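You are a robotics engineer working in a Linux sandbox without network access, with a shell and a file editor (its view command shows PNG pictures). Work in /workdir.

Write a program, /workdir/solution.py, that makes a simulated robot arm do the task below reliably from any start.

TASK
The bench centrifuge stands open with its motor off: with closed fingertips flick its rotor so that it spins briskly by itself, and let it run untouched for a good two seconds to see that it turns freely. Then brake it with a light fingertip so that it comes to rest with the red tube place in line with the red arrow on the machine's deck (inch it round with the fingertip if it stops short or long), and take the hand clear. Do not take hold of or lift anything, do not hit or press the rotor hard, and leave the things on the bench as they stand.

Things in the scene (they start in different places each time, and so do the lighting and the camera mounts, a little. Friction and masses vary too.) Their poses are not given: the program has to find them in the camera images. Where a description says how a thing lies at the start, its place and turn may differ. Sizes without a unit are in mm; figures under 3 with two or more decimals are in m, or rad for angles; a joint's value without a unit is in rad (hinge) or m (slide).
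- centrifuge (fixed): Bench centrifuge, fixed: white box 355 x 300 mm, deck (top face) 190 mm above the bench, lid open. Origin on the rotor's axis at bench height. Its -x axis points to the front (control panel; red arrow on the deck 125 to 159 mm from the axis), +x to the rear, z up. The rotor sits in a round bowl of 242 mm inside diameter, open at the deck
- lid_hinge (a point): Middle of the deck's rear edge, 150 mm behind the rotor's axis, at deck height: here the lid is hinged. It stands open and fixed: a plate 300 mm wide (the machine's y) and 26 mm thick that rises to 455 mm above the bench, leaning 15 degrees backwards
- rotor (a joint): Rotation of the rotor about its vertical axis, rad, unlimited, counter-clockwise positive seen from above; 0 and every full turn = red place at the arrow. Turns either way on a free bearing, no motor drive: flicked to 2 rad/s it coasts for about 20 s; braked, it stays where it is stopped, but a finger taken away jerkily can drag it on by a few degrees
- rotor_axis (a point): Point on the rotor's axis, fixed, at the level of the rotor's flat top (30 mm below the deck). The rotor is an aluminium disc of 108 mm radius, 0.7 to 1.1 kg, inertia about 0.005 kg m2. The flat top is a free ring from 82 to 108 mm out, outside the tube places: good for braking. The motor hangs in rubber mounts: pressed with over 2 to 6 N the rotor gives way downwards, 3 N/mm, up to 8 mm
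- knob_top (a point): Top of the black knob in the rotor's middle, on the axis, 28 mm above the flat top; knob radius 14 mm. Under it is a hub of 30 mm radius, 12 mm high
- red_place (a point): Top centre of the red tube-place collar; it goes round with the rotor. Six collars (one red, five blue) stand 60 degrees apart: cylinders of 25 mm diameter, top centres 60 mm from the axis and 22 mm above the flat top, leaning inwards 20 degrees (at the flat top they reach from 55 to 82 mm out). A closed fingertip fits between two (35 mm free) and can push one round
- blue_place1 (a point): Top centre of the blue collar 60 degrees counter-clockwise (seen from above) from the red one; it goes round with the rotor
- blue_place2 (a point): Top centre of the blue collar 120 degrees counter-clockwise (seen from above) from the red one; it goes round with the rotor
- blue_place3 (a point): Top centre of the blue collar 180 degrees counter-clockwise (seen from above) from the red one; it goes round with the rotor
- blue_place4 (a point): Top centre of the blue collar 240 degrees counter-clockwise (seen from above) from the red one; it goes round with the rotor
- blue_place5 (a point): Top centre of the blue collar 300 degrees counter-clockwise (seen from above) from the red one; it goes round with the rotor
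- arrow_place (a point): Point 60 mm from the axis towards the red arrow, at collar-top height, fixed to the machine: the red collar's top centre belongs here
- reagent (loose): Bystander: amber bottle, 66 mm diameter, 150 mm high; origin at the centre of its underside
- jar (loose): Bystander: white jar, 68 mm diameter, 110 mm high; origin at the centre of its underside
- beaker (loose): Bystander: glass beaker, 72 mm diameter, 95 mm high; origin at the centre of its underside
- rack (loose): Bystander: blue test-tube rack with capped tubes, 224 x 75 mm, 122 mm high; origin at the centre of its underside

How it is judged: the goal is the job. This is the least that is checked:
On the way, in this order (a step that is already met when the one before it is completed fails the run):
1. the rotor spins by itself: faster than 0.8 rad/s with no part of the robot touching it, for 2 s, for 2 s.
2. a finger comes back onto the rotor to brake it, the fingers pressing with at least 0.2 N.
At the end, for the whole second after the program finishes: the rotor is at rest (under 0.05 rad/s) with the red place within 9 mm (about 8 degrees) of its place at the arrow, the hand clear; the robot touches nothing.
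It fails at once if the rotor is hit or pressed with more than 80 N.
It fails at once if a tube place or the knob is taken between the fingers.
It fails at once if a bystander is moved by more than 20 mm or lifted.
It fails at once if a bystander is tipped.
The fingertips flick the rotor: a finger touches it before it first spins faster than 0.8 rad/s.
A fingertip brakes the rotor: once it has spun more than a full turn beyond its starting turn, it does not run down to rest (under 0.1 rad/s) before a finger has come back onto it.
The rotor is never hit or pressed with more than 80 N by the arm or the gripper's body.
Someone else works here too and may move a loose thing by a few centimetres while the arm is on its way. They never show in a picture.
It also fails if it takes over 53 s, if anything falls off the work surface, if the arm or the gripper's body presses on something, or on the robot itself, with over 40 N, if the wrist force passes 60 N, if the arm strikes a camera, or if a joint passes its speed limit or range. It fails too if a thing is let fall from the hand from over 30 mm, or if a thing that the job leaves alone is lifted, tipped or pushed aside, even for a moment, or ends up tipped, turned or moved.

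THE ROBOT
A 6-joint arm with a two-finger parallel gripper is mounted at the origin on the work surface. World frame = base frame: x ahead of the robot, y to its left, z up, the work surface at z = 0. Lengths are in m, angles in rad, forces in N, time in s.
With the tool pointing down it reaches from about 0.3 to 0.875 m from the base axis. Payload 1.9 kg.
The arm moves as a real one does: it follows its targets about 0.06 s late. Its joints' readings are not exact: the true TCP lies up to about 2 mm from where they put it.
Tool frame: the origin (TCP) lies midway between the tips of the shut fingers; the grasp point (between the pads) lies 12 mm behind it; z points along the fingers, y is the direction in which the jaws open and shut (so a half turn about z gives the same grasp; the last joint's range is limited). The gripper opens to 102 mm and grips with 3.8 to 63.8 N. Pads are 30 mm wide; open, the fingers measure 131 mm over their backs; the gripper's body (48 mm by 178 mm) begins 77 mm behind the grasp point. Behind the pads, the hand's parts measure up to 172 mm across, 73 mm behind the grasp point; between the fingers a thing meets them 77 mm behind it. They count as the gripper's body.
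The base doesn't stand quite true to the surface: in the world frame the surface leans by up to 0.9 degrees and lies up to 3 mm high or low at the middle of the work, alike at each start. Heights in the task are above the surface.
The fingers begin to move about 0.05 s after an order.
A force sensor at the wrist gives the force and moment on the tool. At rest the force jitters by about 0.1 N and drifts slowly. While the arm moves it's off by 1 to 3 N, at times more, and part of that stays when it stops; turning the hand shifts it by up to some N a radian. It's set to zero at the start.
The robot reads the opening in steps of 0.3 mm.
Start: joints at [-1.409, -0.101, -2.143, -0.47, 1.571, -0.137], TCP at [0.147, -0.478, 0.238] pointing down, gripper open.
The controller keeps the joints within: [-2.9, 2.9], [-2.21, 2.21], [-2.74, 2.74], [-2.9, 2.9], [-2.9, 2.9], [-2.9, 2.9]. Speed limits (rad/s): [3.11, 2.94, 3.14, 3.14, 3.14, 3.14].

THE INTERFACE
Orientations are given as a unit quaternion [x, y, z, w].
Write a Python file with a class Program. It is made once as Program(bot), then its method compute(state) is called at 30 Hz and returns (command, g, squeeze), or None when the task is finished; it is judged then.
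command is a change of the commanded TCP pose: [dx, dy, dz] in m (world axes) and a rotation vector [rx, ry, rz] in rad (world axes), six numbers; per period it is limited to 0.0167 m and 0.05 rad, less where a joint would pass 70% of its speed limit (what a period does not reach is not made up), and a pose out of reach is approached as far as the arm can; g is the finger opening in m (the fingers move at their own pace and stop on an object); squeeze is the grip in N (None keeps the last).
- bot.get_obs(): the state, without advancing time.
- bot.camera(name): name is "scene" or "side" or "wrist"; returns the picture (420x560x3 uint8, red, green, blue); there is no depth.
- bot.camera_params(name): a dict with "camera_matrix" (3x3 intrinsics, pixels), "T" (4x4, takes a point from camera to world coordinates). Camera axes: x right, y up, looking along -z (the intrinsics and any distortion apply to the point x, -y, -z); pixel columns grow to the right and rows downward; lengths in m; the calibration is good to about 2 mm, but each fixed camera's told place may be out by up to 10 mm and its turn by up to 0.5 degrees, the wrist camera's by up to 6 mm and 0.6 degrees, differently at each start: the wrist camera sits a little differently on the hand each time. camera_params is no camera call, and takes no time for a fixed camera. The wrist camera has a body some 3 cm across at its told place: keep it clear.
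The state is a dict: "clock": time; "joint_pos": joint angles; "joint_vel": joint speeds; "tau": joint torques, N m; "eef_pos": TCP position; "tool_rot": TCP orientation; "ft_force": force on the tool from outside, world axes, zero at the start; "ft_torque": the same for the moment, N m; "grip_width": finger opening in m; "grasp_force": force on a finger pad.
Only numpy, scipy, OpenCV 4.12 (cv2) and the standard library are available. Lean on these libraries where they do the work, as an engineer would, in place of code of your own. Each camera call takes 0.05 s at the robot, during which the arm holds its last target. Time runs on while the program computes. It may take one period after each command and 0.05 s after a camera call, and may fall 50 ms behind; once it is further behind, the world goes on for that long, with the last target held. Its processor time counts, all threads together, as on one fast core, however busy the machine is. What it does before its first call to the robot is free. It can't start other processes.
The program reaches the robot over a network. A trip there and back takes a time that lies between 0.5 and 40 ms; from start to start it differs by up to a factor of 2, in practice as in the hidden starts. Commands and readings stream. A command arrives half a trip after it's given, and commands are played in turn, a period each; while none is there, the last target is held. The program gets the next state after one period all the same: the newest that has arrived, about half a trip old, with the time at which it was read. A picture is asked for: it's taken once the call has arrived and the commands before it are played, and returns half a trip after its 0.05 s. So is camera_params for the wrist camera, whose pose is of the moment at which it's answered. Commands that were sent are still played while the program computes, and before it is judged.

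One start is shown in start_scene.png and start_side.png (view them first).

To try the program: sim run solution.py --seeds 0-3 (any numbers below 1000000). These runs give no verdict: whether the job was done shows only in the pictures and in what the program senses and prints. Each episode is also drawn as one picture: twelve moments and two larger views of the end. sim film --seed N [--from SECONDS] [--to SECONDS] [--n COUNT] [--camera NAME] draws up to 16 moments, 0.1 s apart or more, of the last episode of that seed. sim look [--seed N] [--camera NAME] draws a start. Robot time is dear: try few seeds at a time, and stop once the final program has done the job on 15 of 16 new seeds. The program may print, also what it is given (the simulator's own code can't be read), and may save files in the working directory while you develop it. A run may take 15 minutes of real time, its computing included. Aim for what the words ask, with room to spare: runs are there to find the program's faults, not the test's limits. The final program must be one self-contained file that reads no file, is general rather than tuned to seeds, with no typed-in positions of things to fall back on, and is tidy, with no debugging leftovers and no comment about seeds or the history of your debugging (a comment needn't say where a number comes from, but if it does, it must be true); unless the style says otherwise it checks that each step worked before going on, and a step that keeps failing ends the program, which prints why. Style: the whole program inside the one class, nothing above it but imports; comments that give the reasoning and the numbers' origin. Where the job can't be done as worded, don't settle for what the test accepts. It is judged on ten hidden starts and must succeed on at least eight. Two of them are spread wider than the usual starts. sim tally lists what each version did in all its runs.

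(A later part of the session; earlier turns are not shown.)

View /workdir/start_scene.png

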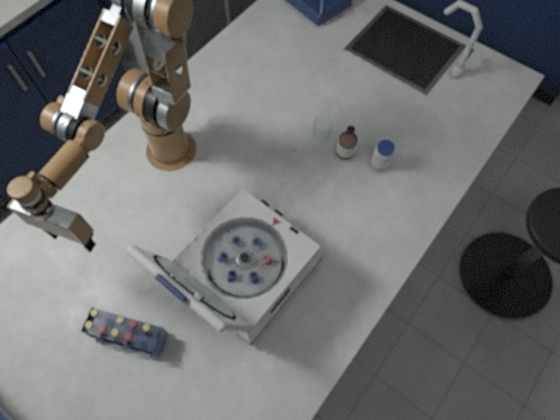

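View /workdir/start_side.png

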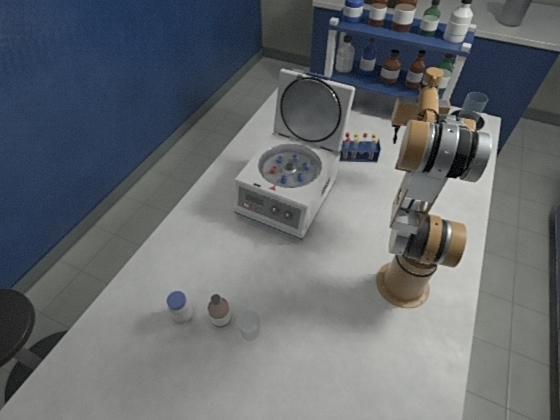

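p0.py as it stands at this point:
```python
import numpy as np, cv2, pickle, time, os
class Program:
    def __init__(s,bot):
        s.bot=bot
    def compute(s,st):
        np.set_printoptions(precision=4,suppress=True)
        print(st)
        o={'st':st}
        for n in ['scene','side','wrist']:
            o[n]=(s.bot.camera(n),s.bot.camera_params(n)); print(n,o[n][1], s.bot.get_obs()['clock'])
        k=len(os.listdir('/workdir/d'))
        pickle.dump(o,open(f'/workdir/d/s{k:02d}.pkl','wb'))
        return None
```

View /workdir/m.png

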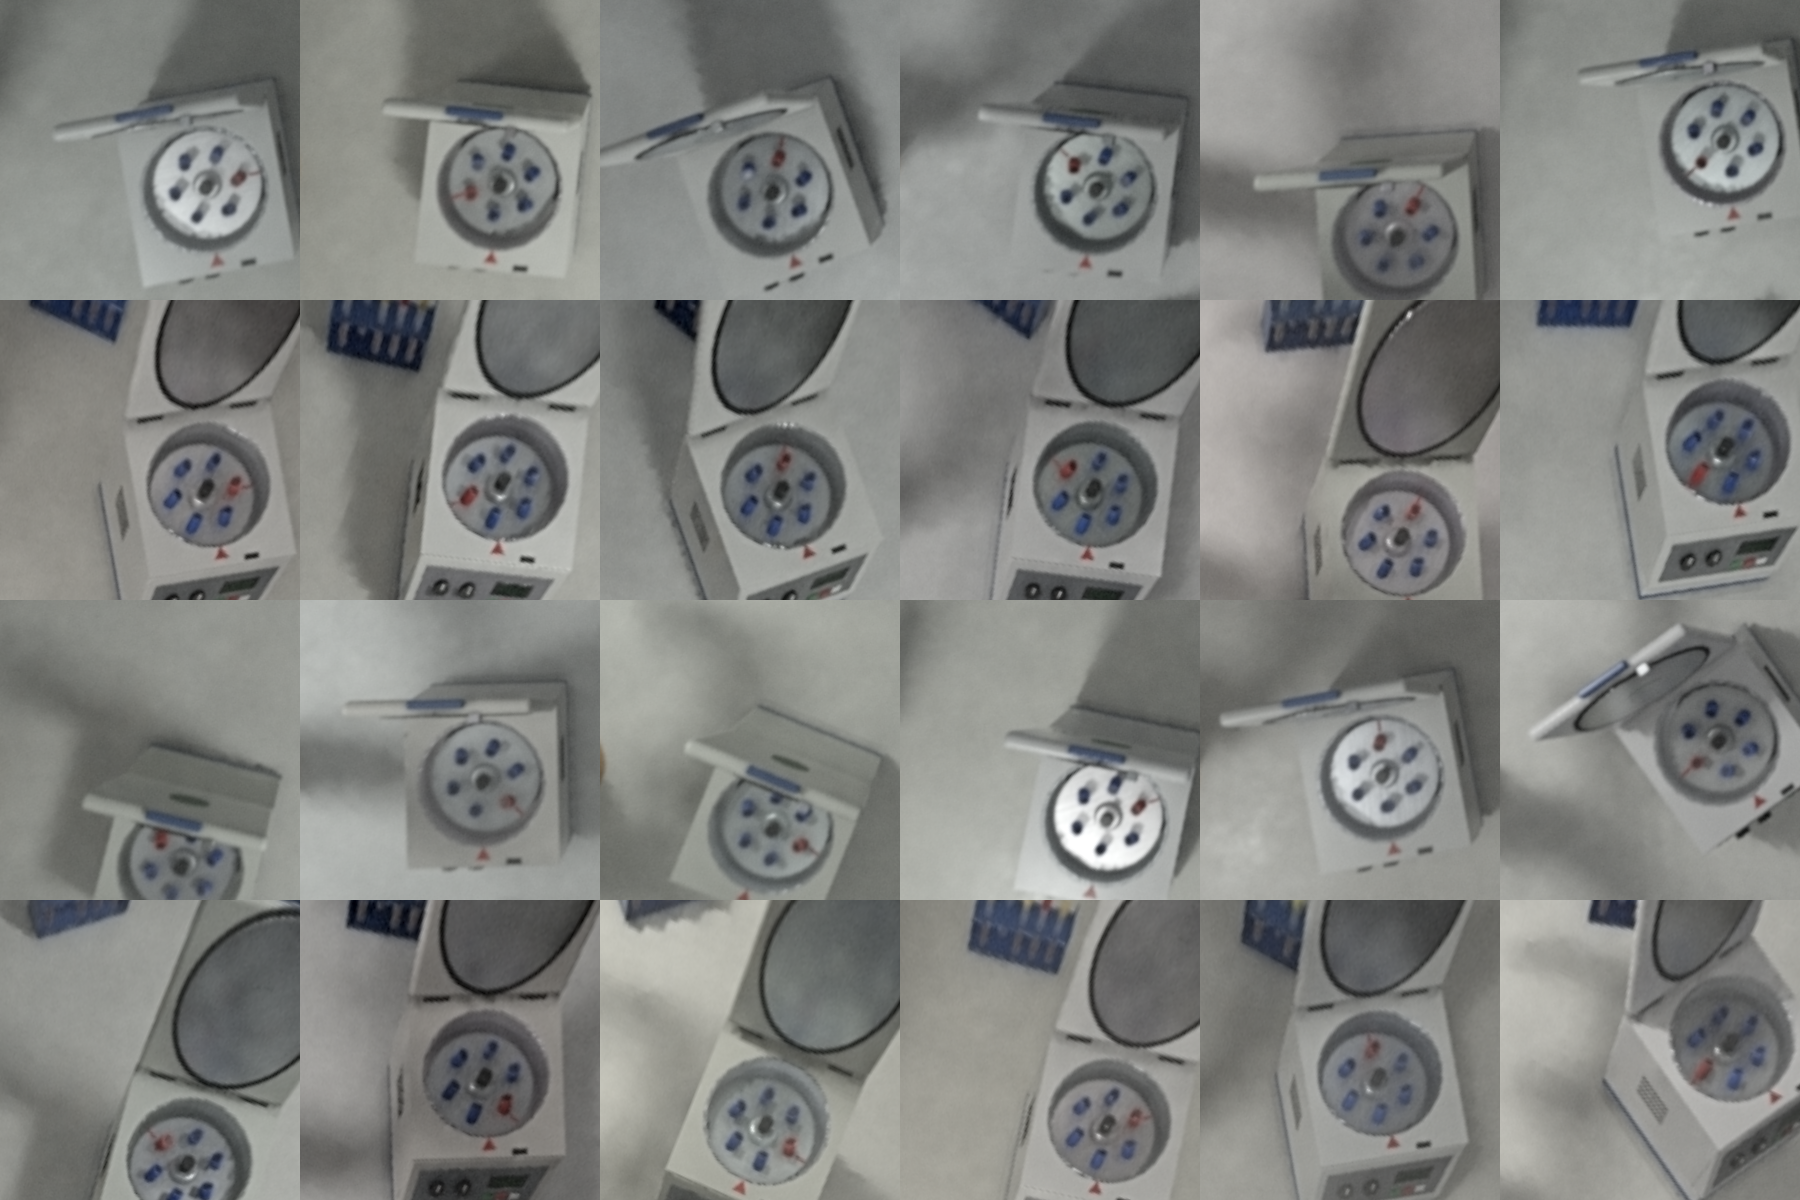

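```bash
cd /workdir; cat > v2.py <<'E'
import pickle,cv2,numpy as np,glob,time
L=[pickle.load(open(f,'rb')) for f in sorted(glob.glob('d/s*.pkl'))]
def proj(p): return p['camera_matrix']@np.diag([1,-1,-1])@np.linalg.inv(p['T'])[:3]
def colours(im):
    f=cv2.GaussianBlur(im,(3,3),0).astype(np.float32)
    r,g,b=cv2.split(f); s=r+g+b+30
    return (r-np.maximum(g,b)-abs(g-b))/s, (b-np.maximum(r,g))/s
def warp(im,P,z,x0,y0,res,n):
    H=P@np.array([[res,0,x0],[0,res,y0],[0,0,z],[0,0,1]])
    return cv2.warpPerspective(im,H,n,flags=cv2.INTER_LINEAR|cv2.WARP_INVERSE_MAP)
def coarse(im,p):
    red,blue=colours(im);P=proj(p);res=.004;x0,y0=.1,-.7;n=(250,350)
    R,B=[cv2.GaussianBlur(warp(np.clip((m-.015)/.06,0,1),P,.172,x0,y0,res,n),(0,0),1.3) for m in (red,blue)]
    m=17
    def sh(A,a):
        i,j=int(round(16*np.cos(a))),int(round(16*np.sin(a)))
        return A[m+j:n[1]-m+j,m+i:n[0]-m+i]
    best=(-9,)
    for a in np.radians(np.arange(0,60,5)):
        base=sum(sh(B,a+k*np.pi/3)-sh(B,a+(k+.5)*np.pi/3) for k in range(6))-B[m:-m,m:-m]
        for k in range(6):
            b=a+k*np.pi/3
            _,v,_,l=cv2.minMaxLoc(base-sh(B,b)+sh(R,b))
            if v>best[0]: best=(v,np.array([x0+(l[0]+m)*res,y0+(l[1]+m)*res]),b)
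    c=best[1]
    A=warp(np.clip((red-.015)/.06,0,1),P,.19,c[0]-.2,c[1]-.2,.002,(201,201))
    A=cv2.GaussianBlur(A,(0,0),3)
    yy,xx=np.mgrid[-100:101,-100:101]*.002
    A[abs(np.hypot(xx,yy)-.146)>.02]=0
    _,v,_,l=cv2.minMaxLoc(A)
    return best+(v,np.arctan2(l[1]-100,l[0]-100),np.hypot(l[1]-100,l[0]-100)*2)
if __name__=='__main__':
  for o in L:
    for c in ['scene','side']:
        t=time.time();r=coarse(*o[c]);print(c[:4],'%.2f'%r[0],r[1].round(3),int(np.degrees(r[2])),'%.2f %.1f %.0f'%(r[3],np.degrees(r[4]),r[5]),'%.3f'%(time.time()-t),end=' | ')
    print()
E
python3 v2.py
```

```text
scen 2.67 [ 0.612 -0.032] 350 0.38 80.7 148 0.055 | side 5.56 [ 0.608 -0.016] 350 0.77 79.0 136 0.048 | 
scen 4.52 [ 0.6   -0.032] 160 0.58 95.7 141 0.045 | side 5.46 [ 0.6   -0.032] 160 0.72 94.9 141 0.045 | 
scen 4.72 [ 0.548 -0.02 ] 280 0.53 72.1 143 0.047 | side 5.46 [ 0.56  -0.016] 280 0.64 70.0 140 0.042 | 
scen 4.56 [ 0.592 -0.024] 225 0.68 97.2 143 0.042 | side 5.66 [ 0.584 -0.02 ] 225 0.82 96.5 141 0.031 | 
scen 4.38 [0.596 0.072] 294 0.58 87.6 142 0.031 | side 5.38 [0.596 0.08 ] 294 0.72 85.0 137 0.029 | 
scen 4.25 [ 0.648 -0.12 ] 135 0.54 82.0 143 0.031 | side 4.80 [ 0.648 -0.1  ] 135 0.69 80.8 138 0.028 | 
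scen 3.86 [0.564 0.128] 230 0.39 104.2 146 0.029 | side 5.65 [0.568 0.132] 230 0.76 103.2 140 0.029 | 
scen 3.26 [ 0.568 -0.044] 45 0.62 89.2 146 0.029 | side 5.55 [ 0.564 -0.04 ] 45 0.84 87.5 140 0.033 | 
scen 3.19 [0.548 0.056] 35 0.53 113.3 142 0.027 | side 4.12 [0.524 0.056] 35 0.70 110.6 137 0.031 | 
scen 3.72 [0.616 0.032] 340 0.19 102.5 148 0.029 | side 5.11 [0.608 0.056] 340 0.68 100.5 132 0.031 | 
scen 2.50 [ 0.568 -0.052] 265 0.42 81.3 146 0.029 | side 4.58 [ 0.552 -0.04 ] 265 0.56 79.2 138 0.031 | 
scen 5.31 [ 0.64 -0.12] 135 0.70 56.1 140 0.030 | side 4.60 [ 0.656 -0.108] 135 0.53 53.6 142 0.029 |
```

```bash
cd /workdir; (sed -n '/^def proj/,/^if __name__/p' v2.py | head -n -1) > _v.txt; cat > head.txt <<'E'
import numpy as np, cv2, pickle, time, os
from scipy.spatial.transform import Rotation as Rot
E
cat > body.txt <<'E'
class Program:
    def __init__(s,bot):
        s.bot=bot; s.gen=s.run(); s.log=[]; s.views=[]; s.g=0.0; s.tag=''
    def compute(s,st):
        s.st=st
        if not s.log: s.p=st['eef_pos'].copy(); s.R=Rot.from_quat(st['tool_rot'])
        s.log.append((st,s.p.copy(),s.tag))
        try: p,yaw=next(s.gen)
        except StopIteration:
            k=len(os.listdir('/workdir/d'))
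            pickle.dump((s.log,s.views,s.c,s.front),open(f'/workdir/d/p{k:02d}.pkl','wb')); print(k)
            return None
        R=Rot.from_euler('xz',[np.pi,yaw])
        c=np.r_[p-s.p,(R*s.R.inv()).as_rotvec()]; s.p=np.array(p);s.R=R;s.yaw=yaw
        return c,s.g,20
    def move(s,p,yaw,v=.3,w=1.2):
        p0,y0=s.p.copy(),s.yaw;p=np.array(p)
        n=int(30*1.57*max(np.linalg.norm(p-p0)/v,abs(yaw-y0)/w))+6
        for i in range(1,n+1):
            u=.5-.5*np.cos(np.pi*i/n); yield p0+u*(p-p0),y0+u*(yaw-y0)
    def wait(s,n):
        for _ in range(n): yield s.p,s.yaw
    def snap(s):
        yield from s.wait(8)
        s.views.append((s.bot.camera('wrist'),s.bot.camera_params('wrist'),s.bot.get_obs(),s.bot.camera('side'),s.bot.camera_params('side')))
        print(s.st['clock'],(s.st['eef_pos']-s.p).round(4),s.st['joint_pos'].round(2),s.st['ft_force'].round(2))
    def run(s):
        x=s.R.as_matrix()[:,0]; s.yaw=np.arctan2(x[1],x[0])
        a=[coarse(s.bot.camera(n),s.bot.camera_params(n)) for n in('scene','side')]
        s.c=c=(a[0][1]+a[1][1])/2; s.front=f=(a[0][4]+a[1][4])/2
        u=lambda a:np.array([np.cos(a),np.sin(a)])
        yield from s.move([*s.p[:2],.52],s.yaw)
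        w=f+np.pi/4
        yield from s.move([*(c+.1*u(w)),.52],w-np.pi)
        yield from s.snap()
        yield from s.move([*(c+.08*u(w)),.30],w-np.pi)
        yield from s.snap()
        for k in (f+np.pi,f+np.pi/2+np.pi, f+np.pi*1.5+.9):
            yield from s.move([*(c-.04*u(k)),.27],k-2*np.pi)
            yield from s.snap()
        yield from s.move([*(c+.1*u(w)),.25],w-np.pi)
        yield from s.snap()
        yield from s.move([*(c+.1*u(w)),.205],w-np.pi)
        yield from s.snap()
        yield from s.move([*(c+.1*u(w)),.205],w-np.pi*.5)
        yield from s.snap()
E
cat head.txt _v.txt body.txt > p1.py; sim run p1.py --seeds 1
```

```text
seed 1: ran (20.73 s)
  peaks (forces smoothed over 0.04 s; joint_speed as a share of its limit): {'wrist_N': 1.35, 'joint_speed': 0.38}
  printed:
    5.5333 [ 0.0001 -0.0005  0.0007] [-0.06 -0.12 -1.35  0.34  1.57  0.61] [0.41 0.6  0.26]
    7.2417 [-0.0001 -0.0004  0.0006] [-0.08 -0.1  -1.95 -0.29  1.57  0.59] [ 0.45  0.39 -0.06]
    8.8083 [ 0.0001 -0.0005  0.0008] [-0.09  0.1  -1.85 -0.37  1.57  1.36] [-0.07  0.13  0.08]
    11.4167 [ 0.0002 -0.0006  0.0011] [-0.17 -0.   -1.95 -0.38  1.57 -0.29] [ 0.42  1.19 -0.11]
    13.15 [ 0.     -0.0005  0.0008] [-0.22  0.06 -1.89 -0.38  1.57 -1.24] [-0.33  1.76  0.06]
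    15.925 [ 0.0001 -0.0007  0.0007] [-0.06 -0.09 -2.09 -0.44  1.57  0.61] [ 0.25  0.56 -0.18]
    16.725 [ 0.0001 -0.0004  0.0014] [-0.06 -0.02 -2.17 -0.58  1.57  0.61] [0.25 0.86 0.19]
    19.3333 [ 0.0002 -0.0003  0.0009] [-0.06 -0.01 -2.17 -0.58  1.57 -0.96] [-0.22  1.4   0.09]
    12
seed 1 drawn, picture: /workdir/pics/film_13_1.png
1 run
```

```bash
cd /workdir; python3 -c "
import pickle,cv2,numpy as np
log,V,c,f=pickle.load(open('d/p12.pkl','rb'))
im=[v[0] for v in V]+[V[-2][3]]
cv2.imwrite('m.png',np.vstack([np.hstack(im[i:i+3]) for i in (0,3,6)])[...,::-1])"
```

View /workdir/m.png

View /workdir/pics/film_13_1.png

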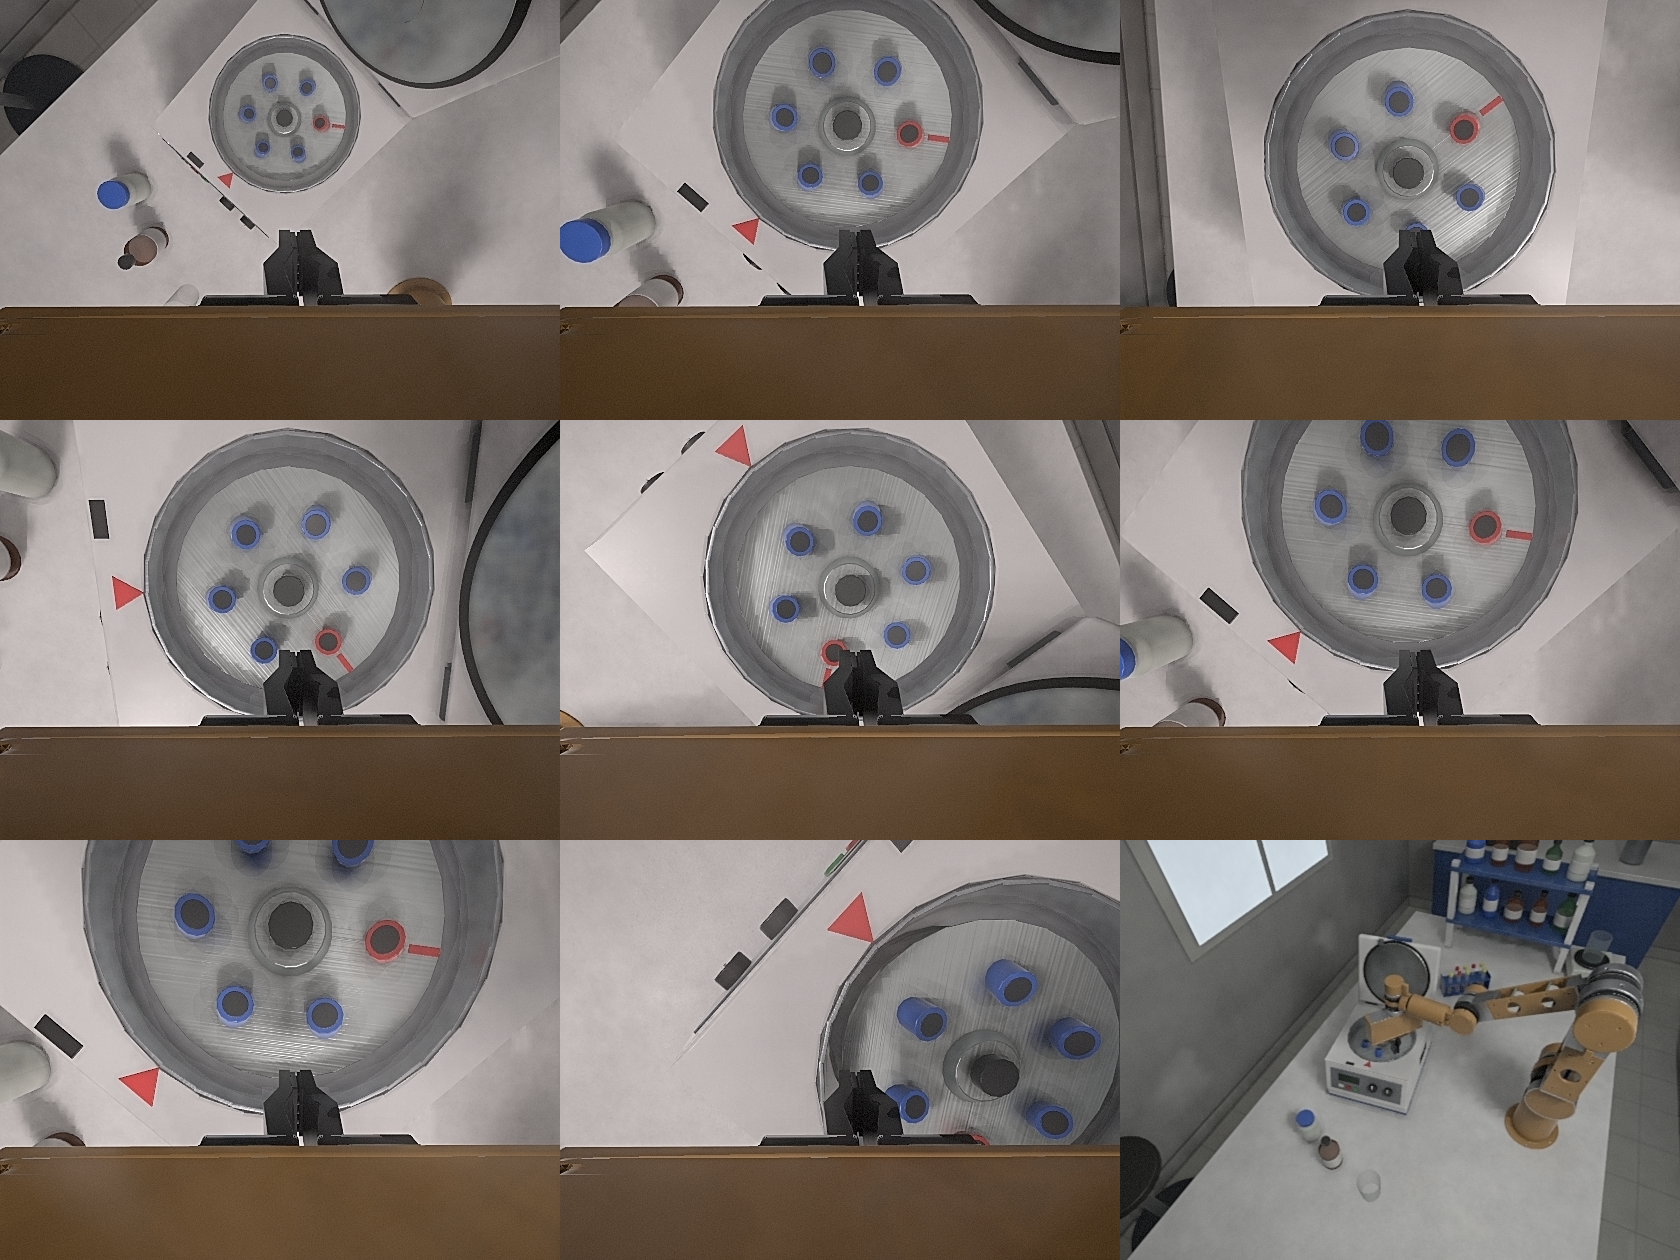

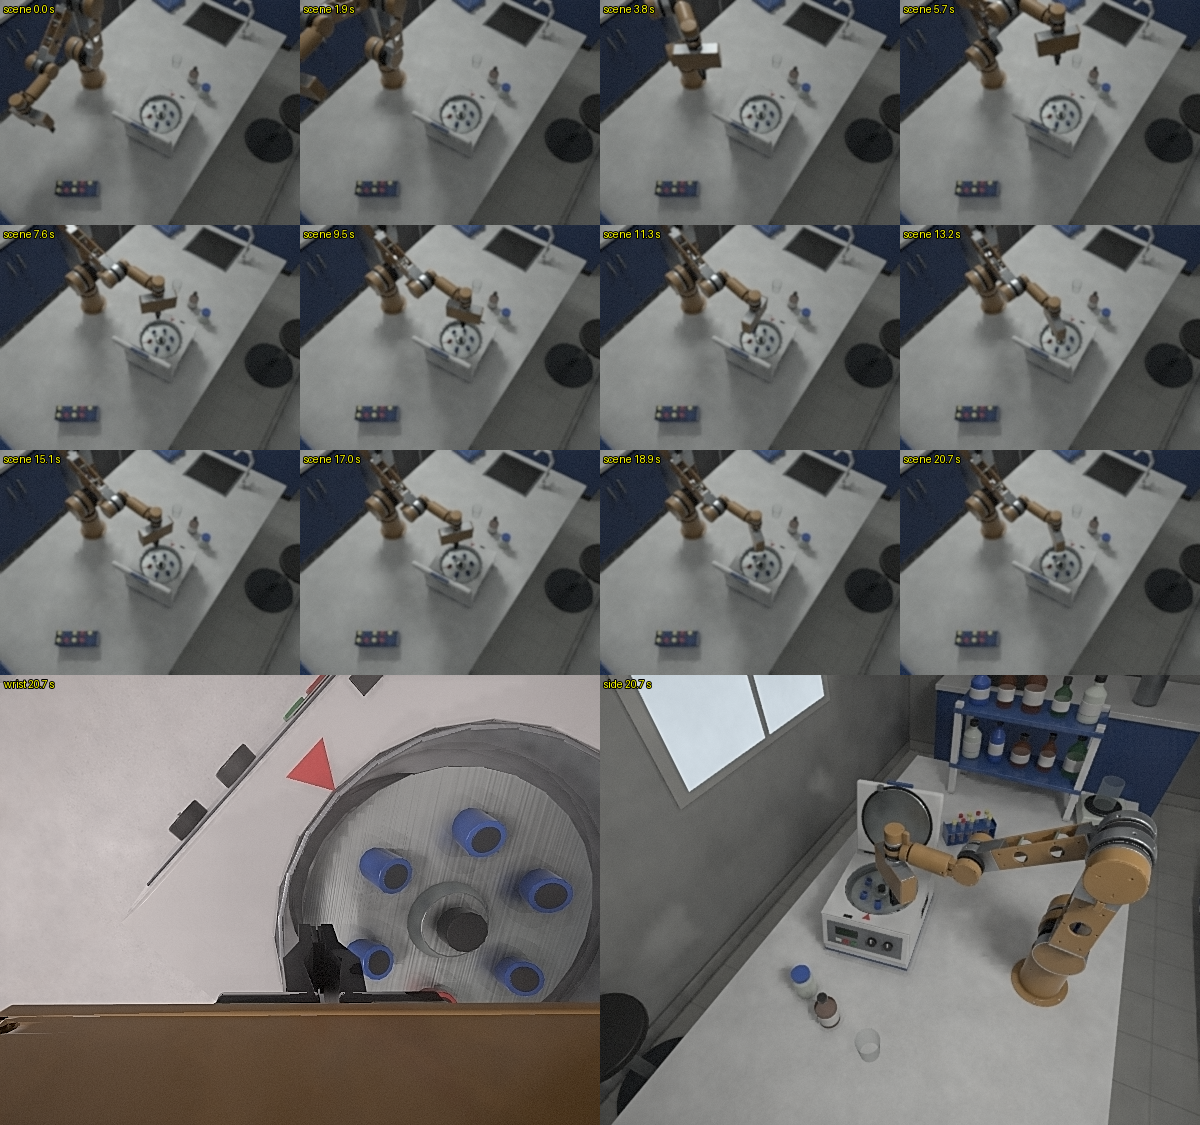

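```bash
cd /workdir; python3 -c "
import pickle,cv2,numpy as np
log,V,c,f=pickle.load(open('d/p12.pkl','rb'))
o=pickle.load(open('d/s01.pkl','rb'))
print(o['wrist'][1]['camera_matrix'])
g=lambda im:(255*(im/255.)**.5).astype(np.uint8)
a=cv2.resize(g(V[0][0][220:320,240:360]),None,fx=7,fy=7,interpolation=cv2.INTER_CUBIC)
b=cv2.resize(g(o['wrist'][0][220:320,120:240]),None,fx=7,fy=7,interpolation=cv2.INTER_CUBIC)
d=cv2.resize(g(o['wrist'][0][220:320,360:480]),None,fx=7,fy=7,interpolation=cv2.INTER_CUBIC)
e=cv2.resize(g(o['side'][0][90:165,370:460]),(840,700),interpolation=cv2.INTER_CUBIC)
cv2.imwrite('m.png',np.vstack([np.hstack([b,d]),np.hstack([a,e])])[...,::-1])"
```

View /workdir/m.png

```text
[[291.55766978   0.         279.48345092]
 [  0.         291.55766978 206.44291896]
 [  0.           0.           1.        ]]
```

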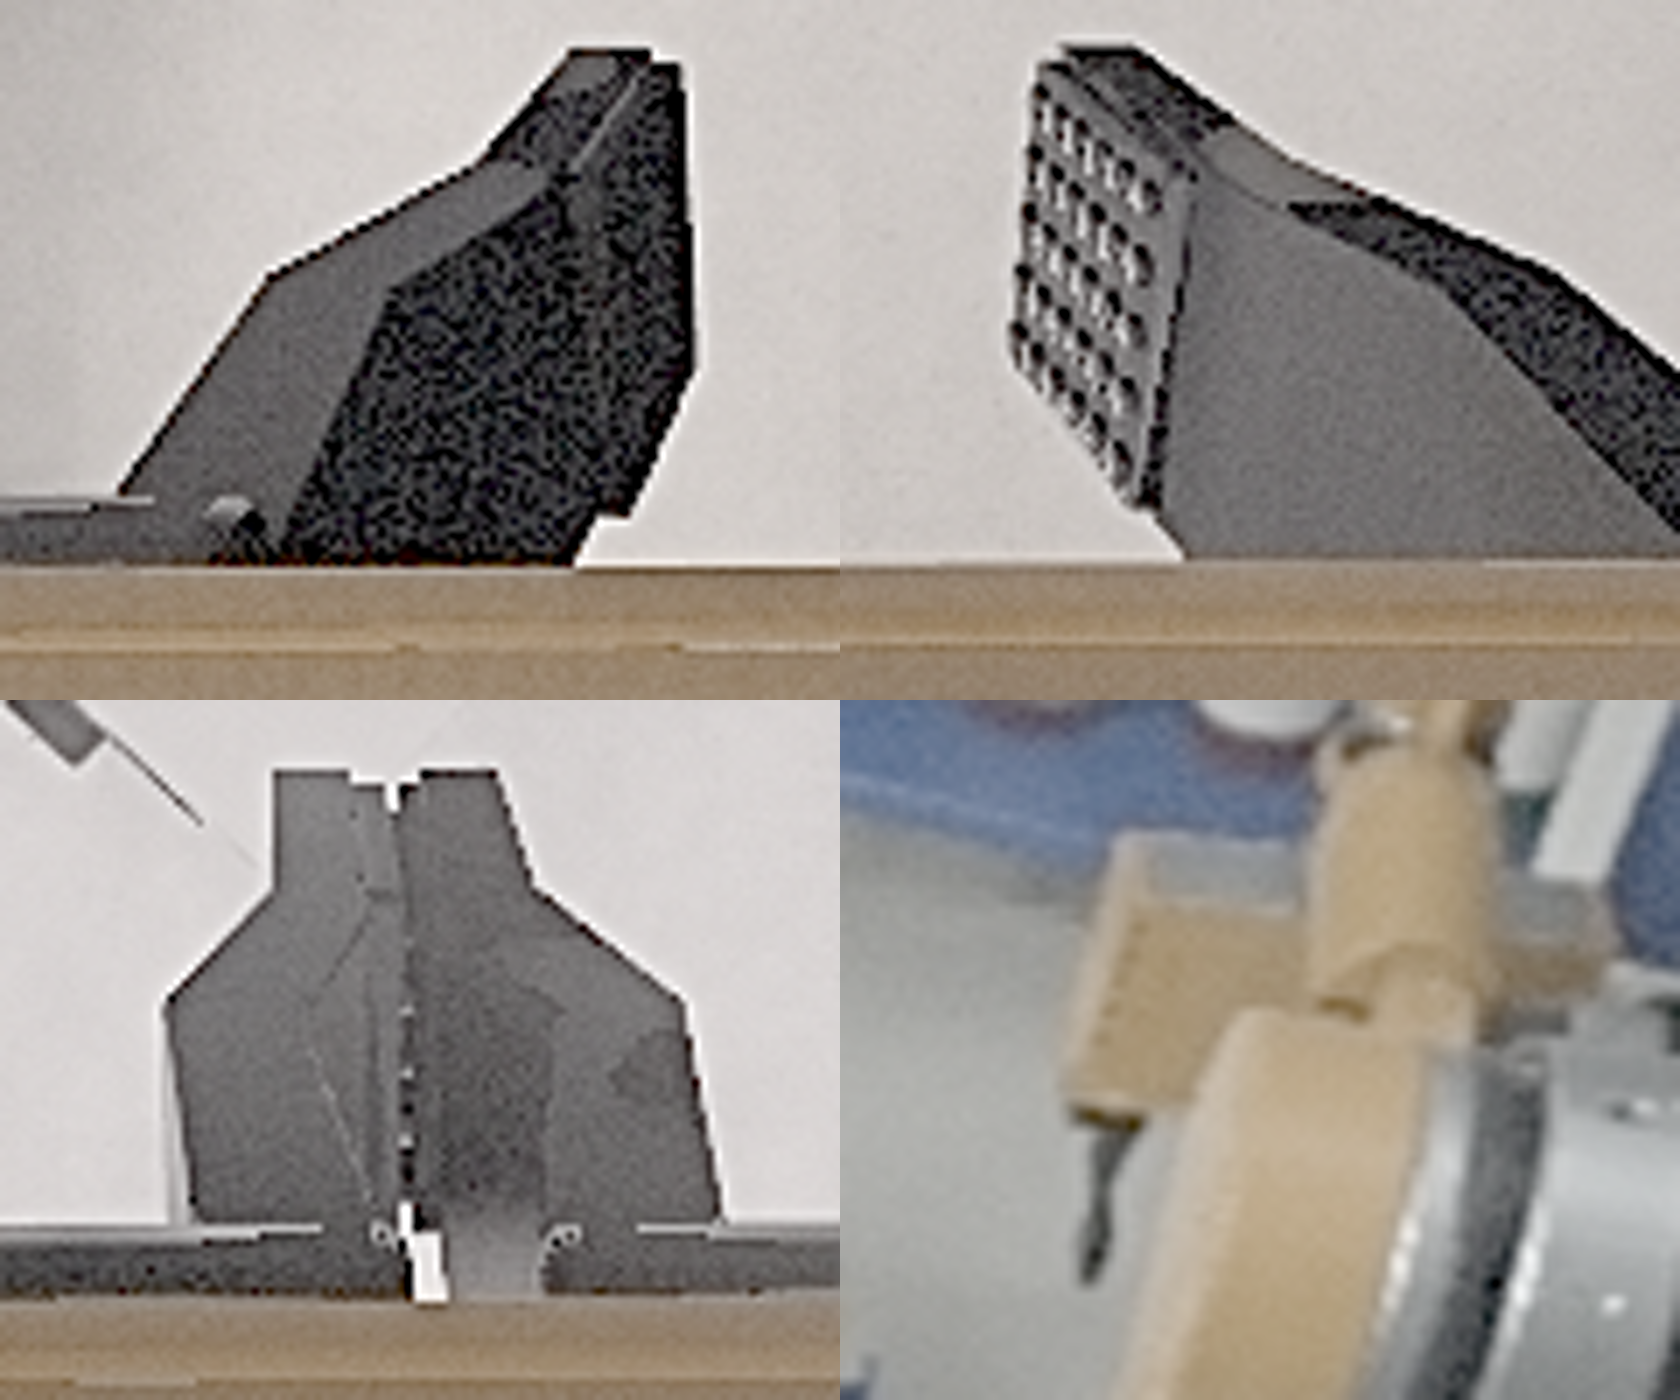

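```bash
cd /workdir; cat > solution.py <<'E'
import cv2
import numpy as np
from scipy.optimize import least_squares
from scipy.spatial.transform import Rotation


class Program:
    """Flick the centrifuge's rotor, watch it run, and brake it with the red place at the arrow.

    All contact is by the shut fingertips on the rotor's free outer ring, by friction alone:
    there the finger never stands in the way of a collar, whatever the rotor's angle or speed.
    The job is one generator, which yields a hand target (position, yaw) for each period.
    Angles round the rotor are world bearings, counter-clockwise; the hand always points down.
    """

    DT = 1 / 30
    DEADLINE = 50.0

    # The machine, from its description (m).
    DECK_Z = 0.190
    RING_Z = 0.160
    COLLAR_R = 0.060
    COLLAR_H = 0.022
    ARROW_R = 0.148
    OVER_LID_Z = 0.52

    FINGER_R = 0.099
    BRAKE_AT = np.radians(35)
    WATCH_H = 0.10
    HOVER_H = 0.004

    SPIN = 2.8
    MIN_SPIN = 1.3
    FREE_RUN = 3.0
    FLICK_DEPTH = 0.0010
    BRAKE_DEPTH = 0.0005
    BRAKE_LEAD = 0.36
    TOUCH_FORCE = 1.0
    MAX_FORCE = 25.0
    TOLERANCE = np.radians(2.5)

    def __init__(self, bot):
        self.bot = bot
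        self.state = bot.get_obs()
        self.pos = np.array(self.state["eef_pos"], float)
        self.rot = Rotation.from_quat(self.state["tool_rot"])
        tool_x = self.rot.apply([1, 0, 0])
        self.yaw = np.arctan2(tool_x[1], tool_x[0])
        self.axis = None
        self.front = None
        self.ring_z = None
        self.heights = []
        self.track = []
        self.steps = self.run()

    def compute(self, state):
        self.state = state
        target = next(self.steps, None)
        if target is None:
            return None
        pos, yaw = target
        rot = Rotation.from_euler("xz", [np.pi, yaw])
        command = np.r_[pos - self.pos, (rot * self.rot.inv()).as_rotvec()]
        self.pos, self.rot, self.yaw = np.array(pos, float), rot, yaw
        return command, 0.0, 15.0

    # ------------------------------------------------------------------ the job

    def run(self):
        try:
            for target in self.job():
                if np.linalg.norm(self.state["ft_force"]) > self.MAX_FORCE:
                    raise RuntimeError("the hand met something unexpected")
                if self.state["clock"] > self.DEADLINE:
                    raise RuntimeError("out of time")
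                yield target
        except RuntimeError as reason:
            print(f"Stopped: {reason}.")
            yield from self.move(self.pos + [0, 0, self.WATCH_H], self.yaw)

    def job(self):
        yield from self.find_machine()
        yield from self.survey()
        for _ in range(3):
            yield from self.flick()
            if (yield from self.watch()):
                break
        else:
            raise RuntimeError("the rotor does not run freely after three flicks")
        yield from self.brake()
        for attempt in range(6):
            error, speed = yield from self.inspect()
            print(f"Red place {np.degrees(error):+.1f} degrees from the arrow, {speed:+.3f} rad/s.")
            if abs(error) < self.TOLERANCE and abs(speed) < 0.02:
                break
            if attempt == 5:
                raise RuntimeError("the red place does not come to rest at the arrow")
            yield from self.inch(-error)
        clear = self.axis + 0.16 * self.unit(self.front + self.BRAKE_AT)
        yield from self.move(np.r_[clear, self.ring_z + 0.22], self.yaw)
        yield from self.hold(0.2)
        print("Done.")

    def find_machine(self):
        for _ in range(3):
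            found = [self.match_machine(name) for name in ("scene", "side")]
            found = sorted((f for f in found if f), key=lambda f: -f[0])
            if found:
                found = [f for f in found if np.linalg.norm(f[1] - found[0][1]) < 0.04]
                self.axis = np.mean([f[1] for f in found], axis=0)
                self.front = np.angle(sum(np.exp(1j * f[2]) for f in found))
                return
            yield from self.hold(0.2)
        raise RuntimeError("the fixed cameras do not show the rotor and the arrow")

    def survey(self):
        yield from self.move(np.r_[self.pos[:2], self.OVER_LID_Z], self.yaw, speed=0.4)
        side = self.front + np.radians(30)
        spot = self.axis + 0.08 * self.unit(side)
        yield from self.move(np.r_[spot, self.OVER_LID_Z], side - np.pi, speed=0.4)
        self.ring_z = self.RING_Z
        bearing = self.front + self.BRAKE_AT
        poses = [(np.r_[spot, self.RING_Z + 0.14], side - np.pi),
                 self.on_ring(bearing, self.WATCH_H), self.on_ring(bearing, 0.05)]
        for _ in range(2):
            views = []
            for pose in poses:
                yield from self.move(*pose)
                yield from self.settle(pose[0])
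                if not views:
                    told = self.bot.camera_params("wrist")
                    self.intrinsics = told["camera_matrix"]
                    self.mount = np.linalg.inv(self.hand_pose(self.bot.get_obs())) @ told["T"]
                views.append(self.snap())
            if self.calibrate(views):
                return
        raise RuntimeError("the wrist camera's views of the rotor do not fit its description")

    def flick(self):
        ramp_up = np.linspace(0, 1, 10)[1:]
        slow_down = np.linspace(1, 0, 7)[1:]
        rates = self.SPIN * np.r_[ramp_up, 1, 1, 1, slow_down]
        lifts = np.r_[np.zeros(9), 0.0015, 0.005, 0.009, np.linspace(0.013, 0.025, 6)]
        end = self.front + self.BRAKE_AT
        start = end - rates.sum() * self.DT
        if not self.heights:
            yield from self.move(*self.on_ring(end, 0.006))
            yield from self.touch(end)
            yield from self.release()
        else:
            yield from self.move(*self.on_ring(end, self.HOVER_H))
        yield from self.arc(end, start, self.HOVER_H)
        yield from self.touch(start)
        yield from self.move(*self.on_ring(start, -self.FLICK_DEPTH))
        for bearing, lift in zip(start + np.cumsum(rates) * self.DT, lifts):
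            pos, yaw = self.on_ring(bearing, lift - self.FLICK_DEPTH)
            yield pos, min(yaw, self.yaw + 0.048)
        yield from self.move(*self.on_ring(end, self.WATCH_H))

    def watch(self):
        yield from self.hold(0.15)
        self.track = []
        began = self.state["clock"]
        while self.state["clock"] < began + self.FREE_RUN:
            self.follow()
            yield from self.hold(self.DT)
        if len(self.track) < 8:
            return False
        fit = self.spin_fit()
        first, last = fit.deriv()([self.track[0][0], self.track[-1][0]])
        print(f"Free run: {first:.2f} to {last:.2f} rad/s in {self.track[-1][0] - self.track[0][0]:.1f} s.")
        return last > self.MIN_SPIN

    def brake(self):
        bearing = self.front + self.BRAKE_AT
        yield from self.move(*self.on_ring(bearing, self.HOVER_H))
        yield from self.hold(0.15)
        goal = None
        while True:
            fit = self.spin_fit()
            then = self.state["clock"] + self.BRAKE_LEAD
            angle, speed = fit(then), fit.deriv()(then)
            if goal is None:
                goal = angle + (self.front - angle) % (2 * np.pi)
            wait = (goal - angle) / max(speed, 0.1)
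            if wait < self.DT / 2 or speed < 0.6:
                break
            if wait > 0.25:
                self.follow()
            yield from self.hold(self.DT)
        free = self.state["ft_force"][2]
        for height in np.linspace(self.HOVER_H, -self.BRAKE_DEPTH, 9)[1:]:
            yield self.on_ring(bearing, height)
        yield from self.hold(0.2)
        yield from self.press(free)
        yield from self.hold(0.4)
        yield from self.release()

    def inspect(self):
        yield from self.move(*self.on_ring(self.front + self.BRAKE_AT, self.WATCH_H))
        yield from self.hold(0.2)
        seen = []
        for _ in range(6):
            view = self.snap()
            angle = self.red_bearing(view)
            if angle is not None:
                seen.append((view["time"], angle))
            if len(seen) == 2:
                (t0, a0), (t1, a1) = seen
                return self.wrap(a1 - self.front), self.wrap(a1 - a0) / (t1 - t0)
            yield from self.hold(0.4)
        raise RuntimeError("the red place cannot be made out")

    def inch(self, turn):
        turn = np.clip(turn, -np.radians(60), np.radians(60))
        home = self.front + self.BRAKE_AT
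        start, end = (home - turn, home) if turn > 0 else (home, home + turn)
        yield from self.move(*self.on_ring(start, 0.04))
        yield from self.move(*self.on_ring(start, self.HOVER_H))
        yield from self.touch(start)
        yield from self.arc(start, end, -self.BRAKE_DEPTH, rate=0.6)
        yield from self.hold(0.3)
        yield from self.release()
        yield from self.move(*self.on_ring(end, 0.04))

    # ------------------------------------------------------------------ motion

    def on_ring(self, bearing, height):
        z = np.interp(bearing, *zip(*self.heights)) if self.heights else self.ring_z
        return np.r_[self.axis + self.FINGER_R * self.unit(bearing), z + height], bearing - np.pi / 2

    def ease(self, seconds):
        count = int(seconds * np.pi / 2 / self.DT) + 5
        return (1 - np.cos(np.linspace(0, np.pi, count + 1)[1:])) / 2

    def move(self, pos, yaw, speed=0.3):
        pos0, yaw0 = self.pos, self.yaw
        for u in self.ease(max(np.linalg.norm(pos - pos0) / speed, abs(yaw - yaw0) / 1.4)):
            yield pos0 + u * (pos - pos0), yaw0 + u * (yaw - yaw0)

    def arc(self, start, end, height, rate=1.3):
        for u in self.ease(abs(end - start) / rate):
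            yield self.on_ring(start + u * (end - start), height)

    def hold(self, seconds):
        for _ in range(round(seconds / self.DT)):
            yield self.pos, self.yaw

    def settle(self, goal):
        yield from self.hold(0.25)
        self.pos = np.array(self.state["eef_pos"], float)
        if np.linalg.norm(self.pos - goal) > 0.02:
            raise RuntimeError("the arm does not reach its place over the rotor")

    def touch(self, bearing):
        yield from self.hold(0.2)
        forces = []
        for _ in range(4):
            forces.append(self.state["ft_force"][2])
            yield self.pos, self.yaw
        yield from self.press(np.mean(forces))
        z = self.pos[2] + 0.0005
        self.heights = sorted([h for h in self.heights if abs(h[0] - bearing) > 0.2] + [(bearing, z)])

    def press(self, free):
        floor = self.pos[2] - 0.014
        while self.state["ft_force"][2] - free < self.TOUCH_FORCE:
            if self.pos[2] < floor:
                raise RuntimeError("the finger does not find the rotor's ring")
            yield self.pos - [0, 0, 0.005 * self.DT], self.yaw

    def release(self):
        yield from self.move(self.pos + [0, 0, self.HOVER_H + self.BRAKE_DEPTH], self.yaw, speed=0.015)

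    # ------------------------------------------------------------------ vision

    @staticmethod
    def unit(angle):
        return np.stack([np.cos(angle), np.sin(angle)], axis=-1)

    @staticmethod
    def wrap(angle):
        return (angle + np.pi) % (2 * np.pi) - np.pi

    @staticmethod
    def pose(rotation, position):
        matrix = np.eye(4)
        matrix[:3, :3], matrix[:3, 3] = rotation.as_matrix(), position
        return matrix

    def hand_pose(self, state):
        return self.pose(Rotation.from_quat(state["tool_rot"]), state["eef_pos"])

    @staticmethod
    def projection(intrinsics, camera_pose):
        return intrinsics @ np.diag([1, -1, -1]) @ np.linalg.inv(camera_pose)[:3]

    @staticmethod
    def colours(image):
        r, g, b = cv2.split(cv2.GaussianBlur(image, (3, 3), 0).astype(np.float32))
        total = r + g + b + 30
        return (r - np.maximum(g, b) - abs(g - b)) / total, (b - np.maximum(r, g)) / total

    def match_machine(self, name):
        params = self.bot.camera_params(name)
        projection = self.projection(params["camera_matrix"], params["T"])
        red, blue = (np.clip((c - 0.015) / 0.06, 0, 1) for c in self.colours(self.bot.camera(name)))

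        def from_above(colour, corner, z, cell, size):
            plane = np.array([[cell, 0, corner[0]], [0, cell, corner[1]], [0, 0, z], [0, 0, 1]])
            flat = cv2.warpPerspective(colour, projection @ plane, size,
                                       flags=cv2.INTER_LINEAR | cv2.WARP_INVERSE_MAP)
            return cv2.GaussianBlur(flat, (0, 0), 0.0055 / cell)

        corner, cell, (width, height), reach = np.array([0.1, -0.7]), 0.004, (225, 350), 16
        reds, blues = (from_above(c, corner, self.RING_Z + self.COLLAR_H / 2, cell, (width, height))
                       for c in (red, blue))

        def shifted(flat, angle):
            i, j = reach + np.rint(reach * self.unit(angle)).astype(int)
            return flat[j:j + height - 2 * reach, i:i + width - 2 * reach]

        score, axis = -np.inf, None
        for phase in np.radians(np.arange(0, 60, 5)):
            places = phase + np.arange(6) * np.pi / 3
            hexagon = sum(shifted(blues, a) - shifted(blues, a + np.pi / 6) for a in places)
            hexagon -= blues[reach:-reach, reach:-reach]
            for a in places:
                _, peak, _, at = cv2.minMaxLoc(hexagon - shifted(blues, a) + shifted(reds, a))
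                if peak > score:
                    score, axis = peak, corner + (np.array(at) + reach) * cell

        deck = from_above(red, axis - 0.2, self.DECK_Z, 0.002, (201, 201))
        y, x = np.mgrid[-100:101, -100:101] * 0.002
        deck[abs(np.hypot(x, y) - self.ARROW_R) > 0.022] = 0
        _, arrow, _, (i, j) = cv2.minMaxLoc(deck)
        if score < 2.0 or arrow < 0.15:
            return None
        return score, axis, np.arctan2(y[j, i], x[j, i])

    def snap(self):
        image = self.bot.camera("wrist")
        state = self.bot.get_obs()
        view = {"time": state["clock"], "hand": self.hand_pose(state)}
        view.update(self.features(image))
        return view

    def features(self, image):
        bores, is_red, patches = [], [], []
        for red, colour in zip((True, False), self.colours(image)):
            mask = (colour > 0.05).astype(np.uint8)
            contours, tree = cv2.findContours(mask, cv2.RETR_CCOMP, cv2.CHAIN_APPROX_NONE)
            for k, contour in enumerate(contours):
                m = cv2.moments(contour)
                if not 80 < m["m00"] < 2500:
                    continue
                centre = (m["m10"] / m["m00"], m["m01"] / m["m00"])
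                if tree[0, k, 3] >= 0:
                    if m["m00"] > 0.6 * np.pi * cv2.minEnclosingCircle(contour)[1] ** 2:
                        bores.append(centre)
                        is_red.append(red)
                elif red and m["m00"] > 0.75 * cv2.minEnclosingTriangle(contour.astype(np.float32))[0]:
                    patches.append(centre)
        return {"bores": np.reshape(bores, (-1, 2)), "is_red": np.array(is_red, bool),
                "triangles": np.reshape(patches, (-1, 2))}

    def locate(self, view, key, z):
        projection = self.projection(self.intrinsics, view["hand"] @ self.mount)
        plane = projection @ np.array([[1, 0, self.axis[0]], [0, 1, self.axis[1]], [0, 0, z], [0, 0, 1]])
        x, y, w = np.linalg.solve(plane, np.c_[view[key], np.ones(len(view[key]))].T)
        return (x + 1j * y) / w

    def calibrate(self, views):
        top = self.ring_z + self.COLLAR_H
        sightings, phase = [], None
        for view in views:
            points = self.locate(view, "bores", top)
            near = abs(points) < 0.1
            if near.sum() < 3:
                return False
            points, pixels = points[near], view["bores"][near]
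            shift = least_squares(lambda c: abs(points - complex(*c)) - self.COLLAR_R, [0, 0],
                                  loss="soft_l1", f_scale=0.002).x
            points -= complex(*shift)
            good = abs(abs(points) - self.COLLAR_R) < 0.006
            if phase is None:
                phase = np.angle(np.sum(points[good] ** 6)) / 6
            places = np.rint((np.angle(points[good]) - phase) / (np.pi / 3)) * np.pi / 3
            sightings.append((view["hand"], places, pixels[good]))

        def mount(x):
            return self.mount @ self.pose(Rotation.from_rotvec(x[9:12]), x[6:9])

        spread = np.r_[0.05, 0.05, 0.004, 0.3, 0.008, 0.008, [0.003] * 3, [0.005] * 3]

        def residuals(x):
            errors, camera = [], mount(x)
            for hand, places, pixels in sightings:
                flat = self.COLLAR_R * self.unit(phase + x[3] + places)
                world = np.c_[self.axis + x[:2] + flat, top + x[2] + flat @ x[4:6], np.ones(len(flat))]
                image = world @ self.projection(self.intrinsics, hand @ camera).T
                errors.append((image[:, :2] / image[:, 2:] - pixels).ravel() / 0.5)
            return np.concatenate(errors + [x / spread])

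        fit = least_squares(residuals, np.zeros(12), x_scale=spread, loss="soft_l1", f_scale=2, ftol=1e-4)
        self.fit = fit
        if np.median(abs(fit.fun[:-12])) > 2:
            return False
        self.axis, self.ring_z, self.mount = self.axis + fit.x[:2], self.ring_z + fit.x[2], mount(fit.x)
        deck = self.ring_z + self.DECK_Z - self.RING_Z
        arrows = np.concatenate([self.locate(view, "triangles", deck) for view in views])
        arrows = arrows[abs(arrows - self.ARROW_R * np.exp(1j * self.front)) < 0.04]
        arrows = arrows[abs(abs(arrows) - self.ARROW_R) < 0.008]
        self.arrows = arrows
        if not len(arrows):
            return False
        self.front += np.median(self.wrap(np.angle(arrows) - self.front))
        return True

    def red_bearing(self, view):
        points = self.locate(view, "bores", self.ring_z + self.COLLAR_H)
        good = abs(abs(points) - self.COLLAR_R) < 0.005
        points, is_red = points[good], view["is_red"][good]
        if is_red.sum() == 1:
            rough = np.angle(points[is_red][0])
        elif len(points) == 5:
            rough = np.angle(-points.sum())
        else:
            return None
        return rough + np.angle(np.sum((points * np.exp(-1j * rough)) ** 6)) / 6

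    def follow(self):
        view = self.snap()
        angle = self.red_bearing(view)
        if angle is None:
            return
        if self.track:
            last = self.track[-1][1]
            angle = last + (angle - last + 0.3) % (2 * np.pi) - 0.3
        self.track.append((view["time"], angle))

    def spin_fit(self):
        return np.polynomial.Polynomial.fit(*np.transpose(self.track), 2)
E
cat > wrap.txt <<'E'

import pickle, time, os, inspect as _i
_P=Program
class Program(_P):
    def __init__(s,bot):
        s.L=[];s.I=[];s.V=[]
        super().__init__(bot)
    def features(s,im):
        s.I.append(im); return super().features(im)
    def snap(s):
        v=super().snap(); s.V.append(v); return v
    def calibrate(s,views):
        t=time.process_time(); r=super().calibrate(views)
        print('cal',r,[len(v['bores']) for v in views],s.axis.round(4),'z %.4f front %.1f'%(s.ring_z,np.degrees(s.front)),'t %.2f'%(time.process_time()-t))
        if hasattr(s,'fit'): print((s.fit.x*1000).round(1),'rms px %.2f'%(s.fit.fun[:-12].std()*.5))
        if hasattr(s,'arrows'): print(np.degrees(np.angle(s.arrows)).round(2),(abs(s.arrows)*1000).round(1))
        return r
    def compute(s,st):
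        r=super().compute(st)
        g=s.steps.gi_frame.f_locals.get('steps') if s.steps.gi_frame else None
        s.L.append((st,s.pos.copy(),s.yaw,s.tag if hasattr(s,'tag') else ''))
        if r is None:
            n='%.0f_%.0f'%(s.axis[0]*1000,s.axis[1]*1000)
            print('log',n,'heights',np.round(s.heights,4).tolist())
            pickle.dump(dict(L=s.L,I=s.I,V=s.V,axis=s.axis,front=s.front,track=s.track,heights=s.heights,ring_z=s.ring_z,mount=s.mount,K=s.intrinsics),open(f'/workdir/d/r{n}.pkl','wb'))
        return r
def _w(n):
    f=getattr(_P,n)
    def g(s,*a,**k):
        old=getattr(s,'tag',''); s.tag=old+'/'+n
        r=yield from f(s,*a,**k)
        s.tag=old; return r
    setattr(Program,n,g)
for n in 'survey flick watch brake inspect inch touch press release arc move'.split(): _w(n)
E
cat > pl.py <<'E'
import pickle,sys,numpy as np
d=pickle.load(open(f'd/r{sys.argv[1]}.pkl','rb'))
for st,p,y,tag in d['L']:
    if any(k in tag for k in sys.argv[2:]):
        e=st['eef_pos'];q=e[:2]-d['axis']
        print('%.3f %-22s zc %.2f z %.2f r %.1f b %.1f'%(st['clock'],tag,p[2]*1e3,e[2]*1e3,np.hypot(*q)*1e3,np.degrees(np.arctan2(q[1],q[0])-d['front'])),st['ft_force'].round(1))
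E
cat solution.py wrap.txt > dev.py; sim run dev.py --seeds 1
```

```text
seed 1: ran (30.71 s, 0.23 s of it while the program computed)
  peaks (forces smoothed over 0.04 s; joint_speed as a share of its limit): {'wrist_N': 10.26, 'joint_speed': 0.53}
  printed:
    cal True [6, 6, 5] [ 0.5895 -0.021 ] z 0.1599 front 97.3 t 0.05
    [ 1.5  1.  -0.1  1.2 -6.4 -1.7  2.6  0.7  0.3  5.1 -4.2 -0.4] rms px 0.09
    [97.31 97.38 97.31] [142.1 142.1 142. ]
    Free run: 2.88 to 2.41 rad/s in 3.0 s.
    Red place +3.2 degrees from the arrow, -0.001 rad/s.
    Red place +2.2 degrees from the arrow, -0.001 rad/s.
    Done.
    log 589_-21 heights [[1.3293, 0.1603], [2.3093, 0.1616]]
seed 1 drawn, picture: /workdir/pics/film_14_1.png
1 run
```

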